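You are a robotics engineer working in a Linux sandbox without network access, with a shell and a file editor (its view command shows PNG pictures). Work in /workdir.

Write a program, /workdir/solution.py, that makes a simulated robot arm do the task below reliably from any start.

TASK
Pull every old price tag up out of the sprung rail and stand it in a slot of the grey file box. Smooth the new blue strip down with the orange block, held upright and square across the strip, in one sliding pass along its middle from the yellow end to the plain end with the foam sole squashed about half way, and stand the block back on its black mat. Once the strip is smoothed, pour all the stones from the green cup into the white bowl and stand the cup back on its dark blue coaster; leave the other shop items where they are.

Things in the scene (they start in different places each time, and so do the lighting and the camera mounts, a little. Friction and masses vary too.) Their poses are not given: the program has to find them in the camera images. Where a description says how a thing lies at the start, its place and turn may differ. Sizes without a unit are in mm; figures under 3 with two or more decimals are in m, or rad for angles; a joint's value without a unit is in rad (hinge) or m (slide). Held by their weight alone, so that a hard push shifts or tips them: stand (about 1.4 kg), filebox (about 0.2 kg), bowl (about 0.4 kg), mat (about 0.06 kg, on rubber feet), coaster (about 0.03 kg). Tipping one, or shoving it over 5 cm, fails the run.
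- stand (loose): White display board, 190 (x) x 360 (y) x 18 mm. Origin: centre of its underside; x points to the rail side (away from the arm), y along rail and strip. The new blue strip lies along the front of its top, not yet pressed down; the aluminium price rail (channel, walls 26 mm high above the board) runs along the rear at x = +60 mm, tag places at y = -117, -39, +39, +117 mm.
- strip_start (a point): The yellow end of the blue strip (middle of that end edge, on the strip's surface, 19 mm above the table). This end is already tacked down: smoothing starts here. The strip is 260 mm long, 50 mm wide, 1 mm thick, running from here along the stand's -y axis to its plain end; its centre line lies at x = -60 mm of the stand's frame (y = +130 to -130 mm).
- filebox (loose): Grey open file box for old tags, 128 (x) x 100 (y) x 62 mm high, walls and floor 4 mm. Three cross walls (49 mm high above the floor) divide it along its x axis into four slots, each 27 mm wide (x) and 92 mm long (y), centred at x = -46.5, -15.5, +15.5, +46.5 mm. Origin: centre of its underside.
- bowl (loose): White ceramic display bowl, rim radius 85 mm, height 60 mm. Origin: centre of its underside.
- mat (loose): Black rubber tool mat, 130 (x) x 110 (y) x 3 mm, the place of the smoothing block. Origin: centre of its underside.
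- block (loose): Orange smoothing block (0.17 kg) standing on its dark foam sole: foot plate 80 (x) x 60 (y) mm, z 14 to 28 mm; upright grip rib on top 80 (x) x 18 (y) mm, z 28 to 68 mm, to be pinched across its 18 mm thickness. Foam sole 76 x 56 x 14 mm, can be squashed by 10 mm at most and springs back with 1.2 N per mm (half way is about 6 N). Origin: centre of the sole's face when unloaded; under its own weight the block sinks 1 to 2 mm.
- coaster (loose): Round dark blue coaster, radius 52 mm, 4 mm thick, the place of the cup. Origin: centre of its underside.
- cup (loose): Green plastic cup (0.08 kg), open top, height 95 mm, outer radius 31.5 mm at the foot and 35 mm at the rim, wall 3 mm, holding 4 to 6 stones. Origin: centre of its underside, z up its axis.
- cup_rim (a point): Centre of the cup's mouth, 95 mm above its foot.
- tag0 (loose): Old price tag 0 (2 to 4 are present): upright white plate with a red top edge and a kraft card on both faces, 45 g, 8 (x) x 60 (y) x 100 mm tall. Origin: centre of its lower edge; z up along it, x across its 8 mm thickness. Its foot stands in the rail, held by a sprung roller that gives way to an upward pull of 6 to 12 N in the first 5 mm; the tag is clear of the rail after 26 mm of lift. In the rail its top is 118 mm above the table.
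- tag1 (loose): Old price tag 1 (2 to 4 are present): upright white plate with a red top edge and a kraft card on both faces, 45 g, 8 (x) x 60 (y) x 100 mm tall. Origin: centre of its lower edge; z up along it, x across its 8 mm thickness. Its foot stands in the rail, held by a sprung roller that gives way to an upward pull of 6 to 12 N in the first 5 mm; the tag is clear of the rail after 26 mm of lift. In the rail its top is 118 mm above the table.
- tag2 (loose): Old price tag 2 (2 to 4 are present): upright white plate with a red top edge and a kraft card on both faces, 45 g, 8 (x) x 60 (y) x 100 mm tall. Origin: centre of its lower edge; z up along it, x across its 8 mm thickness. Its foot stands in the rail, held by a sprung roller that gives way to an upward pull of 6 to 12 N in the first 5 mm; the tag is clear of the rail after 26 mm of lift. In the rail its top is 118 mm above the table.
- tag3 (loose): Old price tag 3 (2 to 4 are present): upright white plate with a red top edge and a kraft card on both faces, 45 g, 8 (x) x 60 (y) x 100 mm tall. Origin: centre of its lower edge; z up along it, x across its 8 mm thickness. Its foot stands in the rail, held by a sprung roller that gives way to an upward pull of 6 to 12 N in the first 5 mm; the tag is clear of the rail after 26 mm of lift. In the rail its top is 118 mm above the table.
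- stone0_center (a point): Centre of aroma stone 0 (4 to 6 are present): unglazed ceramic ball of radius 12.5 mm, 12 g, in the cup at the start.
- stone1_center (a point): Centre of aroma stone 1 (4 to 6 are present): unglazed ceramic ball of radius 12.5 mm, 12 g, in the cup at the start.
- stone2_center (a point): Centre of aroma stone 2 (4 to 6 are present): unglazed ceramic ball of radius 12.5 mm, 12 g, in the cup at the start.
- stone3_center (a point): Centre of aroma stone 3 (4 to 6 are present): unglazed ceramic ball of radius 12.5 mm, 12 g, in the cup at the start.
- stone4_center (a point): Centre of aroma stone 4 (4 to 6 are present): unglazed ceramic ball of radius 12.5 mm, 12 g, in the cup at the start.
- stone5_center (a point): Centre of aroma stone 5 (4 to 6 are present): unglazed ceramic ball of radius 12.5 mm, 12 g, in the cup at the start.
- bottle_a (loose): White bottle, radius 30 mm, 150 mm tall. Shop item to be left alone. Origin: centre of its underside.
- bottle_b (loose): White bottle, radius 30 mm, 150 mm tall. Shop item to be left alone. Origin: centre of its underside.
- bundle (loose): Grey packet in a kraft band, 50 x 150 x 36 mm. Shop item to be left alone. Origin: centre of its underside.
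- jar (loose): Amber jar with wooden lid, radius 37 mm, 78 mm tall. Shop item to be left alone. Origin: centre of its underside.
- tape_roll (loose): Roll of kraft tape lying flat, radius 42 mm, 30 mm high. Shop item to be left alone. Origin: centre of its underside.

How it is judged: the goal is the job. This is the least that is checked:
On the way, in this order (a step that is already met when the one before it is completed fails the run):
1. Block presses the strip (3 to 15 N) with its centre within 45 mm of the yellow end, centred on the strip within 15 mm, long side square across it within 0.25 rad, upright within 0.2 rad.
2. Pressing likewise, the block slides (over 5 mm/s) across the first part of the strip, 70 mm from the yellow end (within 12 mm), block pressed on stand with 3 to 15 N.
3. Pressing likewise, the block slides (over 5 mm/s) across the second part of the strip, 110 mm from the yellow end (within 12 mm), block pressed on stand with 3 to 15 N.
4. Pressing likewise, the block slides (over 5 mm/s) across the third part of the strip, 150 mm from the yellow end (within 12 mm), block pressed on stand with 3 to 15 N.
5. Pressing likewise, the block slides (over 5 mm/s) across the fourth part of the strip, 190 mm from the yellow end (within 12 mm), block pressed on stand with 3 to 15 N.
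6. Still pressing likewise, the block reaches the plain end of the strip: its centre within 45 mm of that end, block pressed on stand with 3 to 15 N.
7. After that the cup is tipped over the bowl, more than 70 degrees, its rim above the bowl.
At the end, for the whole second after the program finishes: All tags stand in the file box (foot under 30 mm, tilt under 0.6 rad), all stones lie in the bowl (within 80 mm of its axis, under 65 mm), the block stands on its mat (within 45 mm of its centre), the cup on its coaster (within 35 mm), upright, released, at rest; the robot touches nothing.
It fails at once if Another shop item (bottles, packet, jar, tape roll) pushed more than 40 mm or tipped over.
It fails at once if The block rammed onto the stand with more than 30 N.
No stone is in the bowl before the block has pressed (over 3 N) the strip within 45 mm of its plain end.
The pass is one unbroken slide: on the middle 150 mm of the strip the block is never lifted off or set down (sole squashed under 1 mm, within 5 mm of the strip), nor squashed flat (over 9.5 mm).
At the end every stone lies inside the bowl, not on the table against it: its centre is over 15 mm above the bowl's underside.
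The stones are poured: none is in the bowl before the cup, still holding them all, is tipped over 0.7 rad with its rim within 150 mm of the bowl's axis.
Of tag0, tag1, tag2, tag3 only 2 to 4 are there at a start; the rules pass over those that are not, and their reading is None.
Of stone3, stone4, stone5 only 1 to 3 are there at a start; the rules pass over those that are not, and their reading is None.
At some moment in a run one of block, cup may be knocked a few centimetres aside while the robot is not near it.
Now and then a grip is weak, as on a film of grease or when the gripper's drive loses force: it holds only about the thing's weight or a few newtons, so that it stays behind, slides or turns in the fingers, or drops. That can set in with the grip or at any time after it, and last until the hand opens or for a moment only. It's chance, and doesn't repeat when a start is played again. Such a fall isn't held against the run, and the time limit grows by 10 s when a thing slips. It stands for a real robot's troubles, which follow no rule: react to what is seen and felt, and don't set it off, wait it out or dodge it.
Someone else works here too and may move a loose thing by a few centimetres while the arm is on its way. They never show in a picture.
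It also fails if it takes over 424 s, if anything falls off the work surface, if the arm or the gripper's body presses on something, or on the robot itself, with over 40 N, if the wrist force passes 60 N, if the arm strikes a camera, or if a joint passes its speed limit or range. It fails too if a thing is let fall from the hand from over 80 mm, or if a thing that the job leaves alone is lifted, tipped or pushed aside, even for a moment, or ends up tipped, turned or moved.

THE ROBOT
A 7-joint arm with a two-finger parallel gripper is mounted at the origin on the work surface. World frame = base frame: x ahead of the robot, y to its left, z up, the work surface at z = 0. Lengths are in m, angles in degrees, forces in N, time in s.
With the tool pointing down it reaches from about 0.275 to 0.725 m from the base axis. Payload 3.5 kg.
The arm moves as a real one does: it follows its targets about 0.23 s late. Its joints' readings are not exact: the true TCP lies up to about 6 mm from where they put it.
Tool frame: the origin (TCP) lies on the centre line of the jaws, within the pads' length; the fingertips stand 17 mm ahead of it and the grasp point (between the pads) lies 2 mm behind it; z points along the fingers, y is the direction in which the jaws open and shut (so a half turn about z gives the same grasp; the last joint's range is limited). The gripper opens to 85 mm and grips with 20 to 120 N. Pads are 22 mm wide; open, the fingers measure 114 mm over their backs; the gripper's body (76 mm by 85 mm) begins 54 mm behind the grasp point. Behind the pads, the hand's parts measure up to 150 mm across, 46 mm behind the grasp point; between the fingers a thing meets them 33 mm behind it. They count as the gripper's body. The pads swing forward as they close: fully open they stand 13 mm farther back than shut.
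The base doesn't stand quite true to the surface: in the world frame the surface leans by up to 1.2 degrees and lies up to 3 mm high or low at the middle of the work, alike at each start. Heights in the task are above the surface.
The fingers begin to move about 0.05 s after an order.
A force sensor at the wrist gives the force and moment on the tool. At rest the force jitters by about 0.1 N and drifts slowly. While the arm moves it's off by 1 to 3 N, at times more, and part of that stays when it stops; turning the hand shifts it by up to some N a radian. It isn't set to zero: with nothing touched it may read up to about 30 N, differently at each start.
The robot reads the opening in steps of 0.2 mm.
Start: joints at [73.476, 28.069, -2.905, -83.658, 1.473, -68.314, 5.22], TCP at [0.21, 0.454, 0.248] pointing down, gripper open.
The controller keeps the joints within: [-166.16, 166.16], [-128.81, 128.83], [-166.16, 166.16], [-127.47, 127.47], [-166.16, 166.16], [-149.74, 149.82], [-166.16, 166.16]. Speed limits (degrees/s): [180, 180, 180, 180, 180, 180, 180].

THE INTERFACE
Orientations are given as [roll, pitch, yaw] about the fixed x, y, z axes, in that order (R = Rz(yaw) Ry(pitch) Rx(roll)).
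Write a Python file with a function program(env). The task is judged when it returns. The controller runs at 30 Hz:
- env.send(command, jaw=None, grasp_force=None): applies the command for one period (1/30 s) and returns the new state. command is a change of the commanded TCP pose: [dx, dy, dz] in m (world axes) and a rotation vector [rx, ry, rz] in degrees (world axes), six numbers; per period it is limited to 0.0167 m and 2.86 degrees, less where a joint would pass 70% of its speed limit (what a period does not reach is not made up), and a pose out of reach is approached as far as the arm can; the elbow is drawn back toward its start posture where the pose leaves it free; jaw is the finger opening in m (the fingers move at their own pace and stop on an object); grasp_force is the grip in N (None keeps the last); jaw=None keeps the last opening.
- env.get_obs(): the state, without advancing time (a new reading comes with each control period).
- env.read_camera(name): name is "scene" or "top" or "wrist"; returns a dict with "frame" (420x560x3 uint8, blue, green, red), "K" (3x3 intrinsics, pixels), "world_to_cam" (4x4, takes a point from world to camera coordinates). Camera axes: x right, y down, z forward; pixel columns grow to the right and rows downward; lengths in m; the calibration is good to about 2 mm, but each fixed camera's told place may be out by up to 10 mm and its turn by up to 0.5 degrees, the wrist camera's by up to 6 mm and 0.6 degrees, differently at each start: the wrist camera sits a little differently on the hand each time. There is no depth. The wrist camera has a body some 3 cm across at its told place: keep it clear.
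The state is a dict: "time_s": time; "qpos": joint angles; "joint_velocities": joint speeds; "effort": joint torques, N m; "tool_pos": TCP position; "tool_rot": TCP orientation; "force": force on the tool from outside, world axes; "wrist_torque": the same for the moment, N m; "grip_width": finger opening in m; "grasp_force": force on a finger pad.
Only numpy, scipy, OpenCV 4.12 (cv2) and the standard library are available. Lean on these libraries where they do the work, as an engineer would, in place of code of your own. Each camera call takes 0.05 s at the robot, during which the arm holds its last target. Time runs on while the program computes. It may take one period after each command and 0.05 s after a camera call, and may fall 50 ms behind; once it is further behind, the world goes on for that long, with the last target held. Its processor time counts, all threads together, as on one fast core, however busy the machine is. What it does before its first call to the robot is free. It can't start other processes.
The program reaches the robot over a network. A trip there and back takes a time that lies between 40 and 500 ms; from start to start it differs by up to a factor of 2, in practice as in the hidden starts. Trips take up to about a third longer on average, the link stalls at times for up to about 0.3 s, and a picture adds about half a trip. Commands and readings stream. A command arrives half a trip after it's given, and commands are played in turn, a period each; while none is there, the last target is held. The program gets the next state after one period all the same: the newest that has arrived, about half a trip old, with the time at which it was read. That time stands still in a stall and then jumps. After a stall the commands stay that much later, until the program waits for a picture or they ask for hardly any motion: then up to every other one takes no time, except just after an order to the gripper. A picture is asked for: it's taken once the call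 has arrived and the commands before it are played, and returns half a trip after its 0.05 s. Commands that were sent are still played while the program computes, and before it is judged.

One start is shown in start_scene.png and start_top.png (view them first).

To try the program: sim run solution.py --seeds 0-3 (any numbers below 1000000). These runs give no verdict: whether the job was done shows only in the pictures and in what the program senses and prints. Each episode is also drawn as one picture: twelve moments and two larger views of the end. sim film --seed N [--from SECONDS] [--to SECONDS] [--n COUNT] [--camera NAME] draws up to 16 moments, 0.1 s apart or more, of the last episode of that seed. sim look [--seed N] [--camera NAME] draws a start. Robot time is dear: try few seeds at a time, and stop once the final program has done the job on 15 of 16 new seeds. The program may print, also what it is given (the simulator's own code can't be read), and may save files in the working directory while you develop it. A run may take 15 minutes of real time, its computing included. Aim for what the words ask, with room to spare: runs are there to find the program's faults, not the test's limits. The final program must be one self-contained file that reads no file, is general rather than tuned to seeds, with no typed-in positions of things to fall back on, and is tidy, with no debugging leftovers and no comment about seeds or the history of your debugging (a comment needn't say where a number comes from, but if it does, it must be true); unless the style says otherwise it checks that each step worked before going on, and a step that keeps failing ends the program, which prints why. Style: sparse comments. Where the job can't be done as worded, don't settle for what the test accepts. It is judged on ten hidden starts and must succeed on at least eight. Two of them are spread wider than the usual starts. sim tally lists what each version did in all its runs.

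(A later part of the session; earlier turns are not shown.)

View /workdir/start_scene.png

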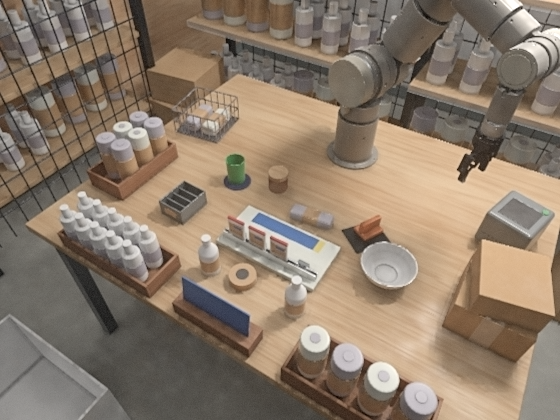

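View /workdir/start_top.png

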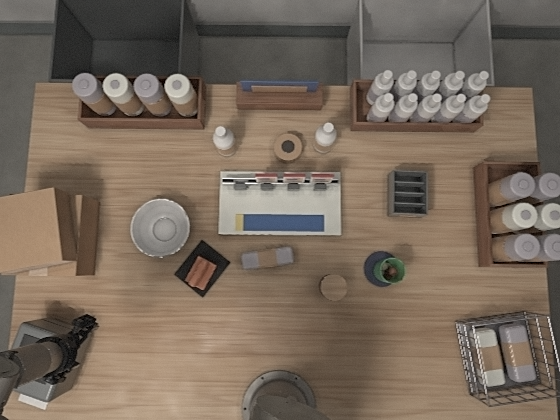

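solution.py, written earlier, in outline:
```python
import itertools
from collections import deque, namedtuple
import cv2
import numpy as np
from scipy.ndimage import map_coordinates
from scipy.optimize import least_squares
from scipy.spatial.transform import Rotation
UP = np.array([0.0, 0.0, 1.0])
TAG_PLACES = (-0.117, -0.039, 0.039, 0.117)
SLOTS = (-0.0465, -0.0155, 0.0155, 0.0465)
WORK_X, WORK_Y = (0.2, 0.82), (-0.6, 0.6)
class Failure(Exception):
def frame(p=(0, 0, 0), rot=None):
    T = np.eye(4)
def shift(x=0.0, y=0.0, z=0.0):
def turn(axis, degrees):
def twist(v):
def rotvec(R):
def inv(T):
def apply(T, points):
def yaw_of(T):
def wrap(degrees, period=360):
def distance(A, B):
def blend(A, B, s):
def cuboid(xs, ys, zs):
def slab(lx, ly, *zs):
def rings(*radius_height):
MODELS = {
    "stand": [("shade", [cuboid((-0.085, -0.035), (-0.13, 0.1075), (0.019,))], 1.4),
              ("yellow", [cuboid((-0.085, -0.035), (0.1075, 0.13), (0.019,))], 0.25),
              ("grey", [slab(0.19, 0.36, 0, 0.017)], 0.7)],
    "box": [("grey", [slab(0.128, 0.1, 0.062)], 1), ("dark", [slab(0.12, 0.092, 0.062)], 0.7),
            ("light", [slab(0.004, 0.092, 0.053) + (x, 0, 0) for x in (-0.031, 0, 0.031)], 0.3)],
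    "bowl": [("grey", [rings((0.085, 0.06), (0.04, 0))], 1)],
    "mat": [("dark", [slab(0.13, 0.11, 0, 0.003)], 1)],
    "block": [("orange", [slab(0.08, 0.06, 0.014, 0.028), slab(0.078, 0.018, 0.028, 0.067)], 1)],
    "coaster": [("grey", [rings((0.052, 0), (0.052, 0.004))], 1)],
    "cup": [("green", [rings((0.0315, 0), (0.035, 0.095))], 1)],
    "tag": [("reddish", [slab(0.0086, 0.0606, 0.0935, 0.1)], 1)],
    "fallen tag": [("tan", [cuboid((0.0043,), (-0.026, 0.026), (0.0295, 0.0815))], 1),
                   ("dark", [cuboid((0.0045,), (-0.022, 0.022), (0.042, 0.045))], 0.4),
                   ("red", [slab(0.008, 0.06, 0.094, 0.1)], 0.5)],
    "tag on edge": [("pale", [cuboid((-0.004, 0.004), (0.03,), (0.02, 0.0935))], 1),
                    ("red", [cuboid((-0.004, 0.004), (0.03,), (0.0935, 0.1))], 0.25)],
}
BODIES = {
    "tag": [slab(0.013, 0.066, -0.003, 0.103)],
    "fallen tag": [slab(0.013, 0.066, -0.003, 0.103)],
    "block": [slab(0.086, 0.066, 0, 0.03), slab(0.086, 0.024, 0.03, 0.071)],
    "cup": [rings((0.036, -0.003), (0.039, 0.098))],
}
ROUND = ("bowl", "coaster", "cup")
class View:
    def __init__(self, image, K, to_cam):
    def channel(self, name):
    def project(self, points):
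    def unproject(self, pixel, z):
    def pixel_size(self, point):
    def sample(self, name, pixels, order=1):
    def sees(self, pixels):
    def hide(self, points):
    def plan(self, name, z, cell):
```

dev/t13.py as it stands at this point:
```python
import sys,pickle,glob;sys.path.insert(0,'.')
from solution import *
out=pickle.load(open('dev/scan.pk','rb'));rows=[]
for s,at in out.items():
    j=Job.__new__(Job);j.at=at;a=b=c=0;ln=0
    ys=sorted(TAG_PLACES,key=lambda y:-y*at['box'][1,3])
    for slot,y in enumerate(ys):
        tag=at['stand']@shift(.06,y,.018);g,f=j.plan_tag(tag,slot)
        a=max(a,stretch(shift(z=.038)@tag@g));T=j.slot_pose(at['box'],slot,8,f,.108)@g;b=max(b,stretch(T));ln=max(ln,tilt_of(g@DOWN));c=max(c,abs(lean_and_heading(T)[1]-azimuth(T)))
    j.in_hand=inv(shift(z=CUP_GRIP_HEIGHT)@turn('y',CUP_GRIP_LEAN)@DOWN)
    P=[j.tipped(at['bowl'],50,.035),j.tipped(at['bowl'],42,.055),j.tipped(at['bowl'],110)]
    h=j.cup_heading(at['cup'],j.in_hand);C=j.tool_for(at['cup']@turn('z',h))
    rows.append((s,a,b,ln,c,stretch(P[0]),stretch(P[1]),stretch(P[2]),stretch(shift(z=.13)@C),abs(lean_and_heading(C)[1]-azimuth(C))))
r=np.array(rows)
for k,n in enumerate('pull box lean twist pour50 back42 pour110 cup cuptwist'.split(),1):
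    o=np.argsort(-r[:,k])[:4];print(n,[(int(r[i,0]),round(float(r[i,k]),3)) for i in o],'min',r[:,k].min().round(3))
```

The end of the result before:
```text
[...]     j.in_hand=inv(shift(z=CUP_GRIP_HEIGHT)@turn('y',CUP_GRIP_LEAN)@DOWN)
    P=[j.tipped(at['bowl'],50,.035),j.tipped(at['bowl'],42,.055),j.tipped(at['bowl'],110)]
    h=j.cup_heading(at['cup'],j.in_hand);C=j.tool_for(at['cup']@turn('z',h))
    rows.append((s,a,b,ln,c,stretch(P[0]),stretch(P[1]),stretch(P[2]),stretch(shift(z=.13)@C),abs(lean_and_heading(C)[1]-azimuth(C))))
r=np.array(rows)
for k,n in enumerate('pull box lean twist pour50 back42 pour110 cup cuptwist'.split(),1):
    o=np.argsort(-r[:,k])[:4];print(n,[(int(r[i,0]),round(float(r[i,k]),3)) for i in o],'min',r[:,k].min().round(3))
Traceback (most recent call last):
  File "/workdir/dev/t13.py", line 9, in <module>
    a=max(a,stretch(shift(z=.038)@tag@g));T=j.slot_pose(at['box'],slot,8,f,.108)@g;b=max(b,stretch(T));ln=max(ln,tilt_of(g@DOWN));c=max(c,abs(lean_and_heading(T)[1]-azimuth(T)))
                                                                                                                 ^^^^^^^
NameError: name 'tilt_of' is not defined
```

```bash
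cd /workdir && sed -i 's/ln=max(ln,tilt_of(g@DOWN));//; s/,50,.035)/,50,.049)/; s/,42,.055)/,42,.069)/' dev/t13.py && python3 dev/t13.py | tail -6
python3 - <<'EOF'
import sys,pickle;sys.path.insert(0,'.')
from solution import *
import pickle
R=pickle.load(open('dev/rec/145.pkl','rb'))
n,c,o=R['pics'][0]
T=frame(o['tool_pos'],Rotation.from_euler('xyz',o['tool_rot'],degrees=True).as_matrix())
cam=(inv(T)@inv(np.array(c['world_to_cam'])))[:3,3];print(n,cam)
j=Job.__new__(Job);j.in_hand=inv(shift(z=CUP_GRIP_HEIGHT)@turn('y',CUP_GRIP_LEAN)@DOWN)
b=shift(.45,.3)
for a in (50,68,80,90,100,110):
    t=j.tipped(b,a)
    body=apply(t,cuboid((-.0425,.0425),(-.0425,.0425),(-.056,-.15)));link=apply(t,cuboid((-.02,.02),(-.075,.075),(-.048,)));tip=apply(t,cuboid((-.011,.011),(-.05,.05),(.009,)))
    cup=apply(t@j.in_hand,rings((.0315,0),(.035,.095)))
    print(a,'body',body[:,2].min().round(3),'link',link[:,2].min().round(3),'tip',tip[:,2].min().round(3),'cam',apply(t,cam)[2].round(3),'cup',cup[:,2].min().round(3),np.linalg.norm(cup[cup[:,2].argmin(),:2]-b[:2,3]).round(3))
EOF
```

```text
twist [(188, 124.981), (215, 124.866), (258, 124.847), (252, 124.672)] min 35.42
pour50 [(194, 0.732), (189, 0.732), (239, 0.732), (114, 0.732)] min 0.543
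back42 [(101, 0.732), (103, 0.732), (124, 0.732), (127, 0.732)] min 0.574
pour110 [(189, 0.677), (101, 0.666), (225, 0.665), (119, 0.665)] min 0.491
cup [(109, 0.695), (165, 0.685), (151, 0.67), (163, 0.668)] min 0.465
cuptwist [(135, 96.6), (209, 96.428), (126, 96.385), (158, 96.13)] min 66.46
wrist [ 0.07593338 -0.01323183 -0.12562043]
50 body 0.188 link 0.184 tip 0.128 cam 0.274 cup 0.062 0.05
68 body 0.154 link 0.156 tip 0.109 cam 0.268 cup 0.062 0.064
80 body 0.125 link 0.133 tip 0.093 cam 0.253 cup 0.062 0.069
90 body 0.099 link 0.11 tip 0.079 cam 0.233 cup 0.058 0.025
100 body 0.088 link 0.103 tip 0.081 cam 0.226 cup 0.058 0.025
110 body 0.077 link 0.095 tip 0.082 cam 0.213 cup 0.058 0.025
```

```bash
cd /workdir && python3 - <<'EOF'
import sys,pickle;sys.path.insert(0,'.')
import solution as S
from solution import *
out=pickle.load(open('dev/scan.pk','rb'))
j=Job.__new__(Job);j.in_hand=inv(shift(z=CUP_GRIP_HEIGHT)@turn('y',CUP_GRIP_LEAN)@DOWN)
S.drawn_in=lambda t:t
for a,l in ((50,.014),(68,.014),(68,0),(80,0),(90,0)):
    r=sorted(((distance(drawn_in(j.tipped(at['bowl'],a,l)),j.tipped(at['bowl'],a,l)),stretch(j.tipped(at['bowl'],a,l)),s) for s,at in out.items()),reverse=True)[:3]
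    print(a,np.round(r,3).tolist())
EOF
```

```text
50 [[0.02, 0.752, 189.0], [0.007, 0.739, 101.0], [0.006, 0.738, 225.0]]
68 [[0.0, 0.704, 189.0], [0.0, 0.691, 101.0], [0.0, 0.691, 225.0]]
68 [[0.0, 0.702, 189.0], [0.0, 0.69, 101.0], [0.0, 0.689, 225.0]]
80 [[0.0, 0.681, 189.0], [0.0, 0.669, 101.0], [0.0, 0.668, 225.0]]
90 [[0.0, 0.672, 189.0], [0.0, 0.66, 101.0], [0.0, 0.66, 225.0]]
```

```bash
cd /workdir && sim run solution.py --seeds 300-302; sim tally | tail -2
```

```text
seed 300: ran (185.81 s, 4.89 s of it while the program computed)
  peaks (forces smoothed over 0.04 s; joint_speed as a share of its limit): {'wrist_N': 12.67, 'joint_speed': 0.39}; upsets: ['bowl was moved 15 mm at 54.2 s']
  printed:
      22.9 s  wrist camera calibrated, worst view off by 0.33 px
      77.8 s  2 tags filed
     109.2 s  slid along the strip, pressing with 5.8 to 8.0 N
     155.3 s  the cup has shifted in the hand by 0.001 m and 7 degrees
     184.4 s  the cup is empty and about 4 stones are seen in the bowl
     184.4 s  done
seed 301: ran (223.07 s, 5.59 s of it while the program computed)
  peaks (forces smoothed over 0.04 s; joint_speed as a share of its limit): {'wrist_N': 15.11, 'joint_speed': 0.4}; upsets: ['bowl was moved 23 mm at 23.1 s']
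  printed:
      24.4 s  wrist camera calibrated, worst view off by 0.30 px
     109.0 s  3 tags filed
     144.9 s  slid along the strip, pressing with 4.8 to 7.3 N
     221.6 s  the cup is empty and about 5 stones are seen in the bowl
     221.6 s  done
seed 302: ran (261.29 s, 5.92 s of it while the program computed)
  peaks (forces smoothed over 0.04 s; joint_speed as a share of its limit): {'wrist_N': 12.59, 'joint_speed': 0.4}; upsets: ['bowl was moved 35 mm at 120.3 s']
  printed:
      25.9 s  wrist camera calibrated, worst view off by 0.40 px
     143.8 s  4 tags filed
     179.9 s  slid along the strip, pressing with 5.7 to 6.8 N
     259.8 s  the cup is empty and about 4 stones are seen in the bowl
     259.8 s  done
seed 300 drawn, picture: /workdir/pics/film_29_300.png
seed 301 drawn, picture: /workdir/pics/film_29_301.png
seed 302 drawn, picture: /workdir/pics/film_29_302.png
3 run
version 10, dev/run.py: 1 runs, on seeds 20; peak wrist force 12 N, highest fall 70 mm, largest shift of a thing to be left alone 0 mm
version 11, solution.py as it stands: 3 runs, on seeds 300-302; peak wrist force 15 N, highest fall 49 mm, largest shift of a thing to be left alone 0 mm
```

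View /workdir/pics/film_29_300.png

```bash
cd /workdir && sim film --seed 300 --from 143 --to 160 --n 12 --camera wrist; sim film --help
```

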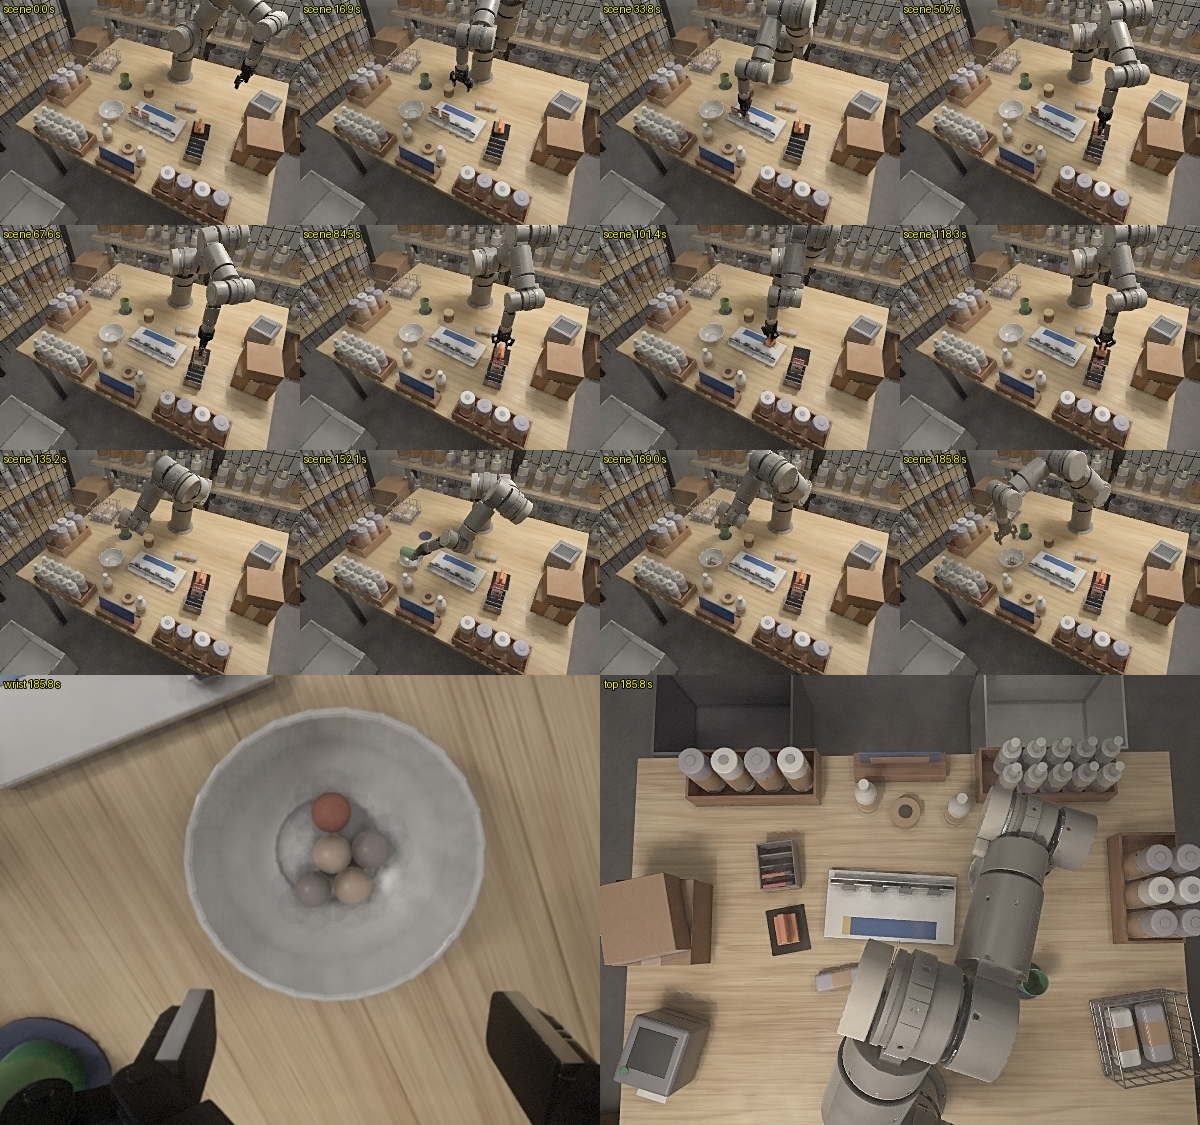

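```text
picture: /workdir/pics/part_0_300.png
usage: sim film [-h] [--seed SEED] [--from START] [--to STOP] [--n N]
                [--camera CAMERA]

options:
  -h, --help       show this help message and exit
  --seed SEED
  --from START
  --to STOP
  --n N
  --camera CAMERA
```

View /workdir/pics/part_0_300.png

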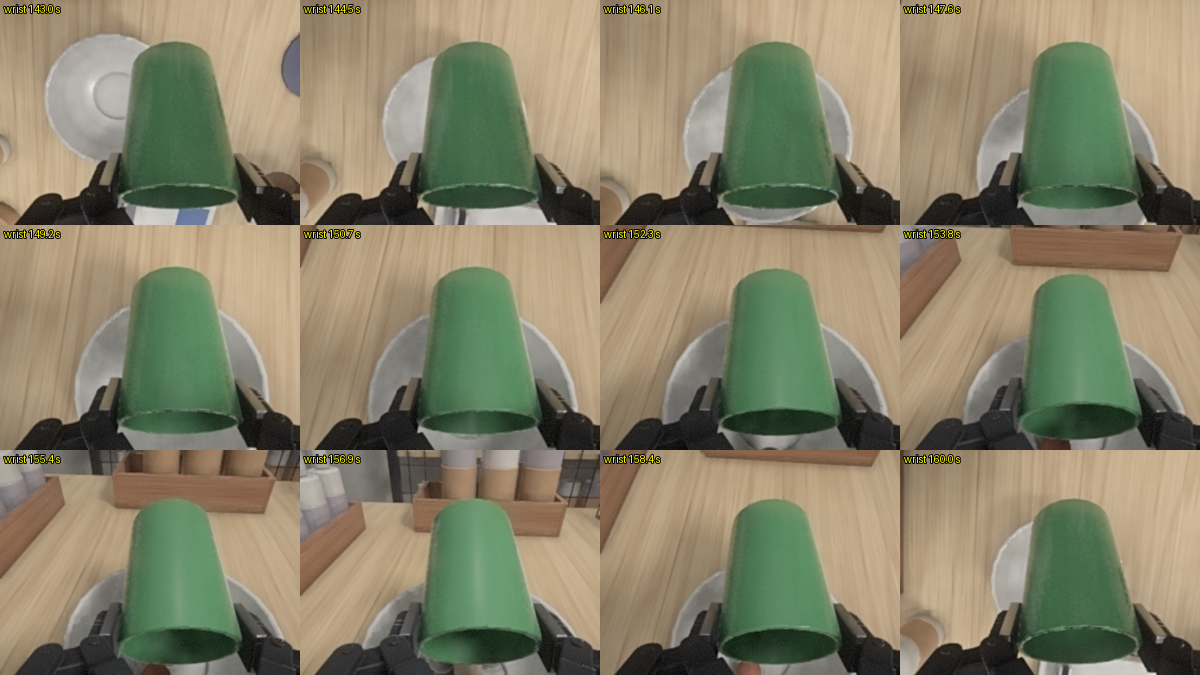

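```bash
cd /workdir && md5sum solution.py && sim run solution.py --seeds 303-308; sim tally | tail -1
```

```text
de0f73a97cbdfb94b29428e43ef68fb3  solution.py
seed 303: ran (264.45 s, 6.33 s of it while the program computed)
  peaks (forces smoothed over 0.04 s; joint_speed as a share of its limit): {'wrist_N': 11.19, 'joint_speed': 0.39}; upsets: ['cup knocked at 55.2 s']
  printed:
      25.9 s  wrist camera calibrated, worst view off by 0.48 px
     144.8 s  4 tags filed
     163.4 s  the block has shifted in the hand by 0.007 m and 0 degrees
     181.6 s  slid along the strip, pressing with 5.3 to 7.5 N
     262.9 s  the cup is empty and about 5 stones are seen in the bowl
     262.9 s  done
seed 304: ran (224.74 s, 5.64 s of it while the program computed)
  peaks (forces smoothed over 0.04 s; joint_speed as a share of its limit): {'wrist_N': 9.37, 'joint_speed': 0.39}
  printed:
      24.6 s  wrist camera calibrated, worst view off by 0.40 px
     109.3 s  3 tags filed
     145.2 s  slid along the strip, pressing with 5.2 to 7.3 N
     223.2 s  the cup is empty and about 6 stones are seen in the bowl
     223.2 s  done
seed 305: ran (236.75 s, 5.55 s of it while the program computed)
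  peaks (forces smoothed over 0.04 s; joint_speed as a share of its limit): {'wrist_N': 12.03, 'joint_speed': 0.4}; upsets: ['block knocked at 18.1 s', 'bowl was moved 32 mm at 21.7 s']
  printed:
      26.0 s  wrist camera calibrated, worst view off by 0.39 px
     116.9 s  3 tags filed
     153.9 s  slid along the strip, pressing with 5.6 to 7.8 N
     235.2 s  the cup is empty and about 6 stones are seen in the bowl
     235.2 s  done
seed 306: ran (229.24 s, 5.63 s of it while the program computed)
  peaks (forces smoothed over 0.04 s; joint_speed as a share of its limit): {'wrist_N': 14.34, 'joint_speed': 0.39}; upsets: ['bowl was moved 31 mm at 20.5 s']
  printed:
      24.5 s  wrist camera calibrated, worst view off by 0.35 px
     115.0 s  3 tags filed
     148.7 s  slid along the strip, pressing with 5.2 to 8.2 N
     227.7 s  the cup is empty and about 5 stones are seen in the bowl
     227.7 s  done
seed 307: ran (242.07 s, 5.42 s of it while the program computed)
  peaks (forces smoothed over 0.04 s; joint_speed as a share of its limit): {'wrist_N': 12.62, 'joint_speed': 0.4}
  printed:
      26.6 s  wrist camera calibrated, worst view off by 0.33 px
     120.0 s  3 tags filed
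     155.4 s  slid along the strip, pressing with 5.2 to 6.8 N
     187.5 s  the cup has shifted in the hand by 0.004 m and 1 degrees
     240.5 s  the cup is empty and about 4 stones are seen in the bowl
     240.5 s  done
seed 308: ran (219.56 s, 6.13 s of it while the program computed)
  peaks (forces smoothed over 0.04 s; joint_speed as a share of its limit): {'wrist_N': 11.13, 'joint_speed': 0.4}; upsets: ['bowl was moved 21 mm at 21.2 s', 'block knocked at 49.0 s']
  printed:
      24.9 s  wrist camera calibrated, worst view off by 0.36 px
     109.6 s  3 tags filed
     142.6 s  slid along the strip, pressing with 5.4 to 8.1 N
     218.1 s  the cup is empty and about 4 stones are seen in the bowl
     218.1 s  done
seed 303 drawn, picture: /workdir/pics/film_35_303.png
seed 304 drawn, picture: /workdir/pics/film_35_304.png
seed 305 drawn, picture: /workdir/pics/film_35_305.png
seed 306 drawn, picture: /workdir/pics/film_35_306.png
seed 307 drawn, picture: /workdir/pics/film_35_307.png
seed 308 drawn, picture: /workdir/pics/film_35_308.png
6 run
version 11, solution.py as it stands: 9 runs, on seeds 300-308; peak wrist force 15 N, highest fall 49 mm, largest shift of a thing to be left alone 0 mm
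```

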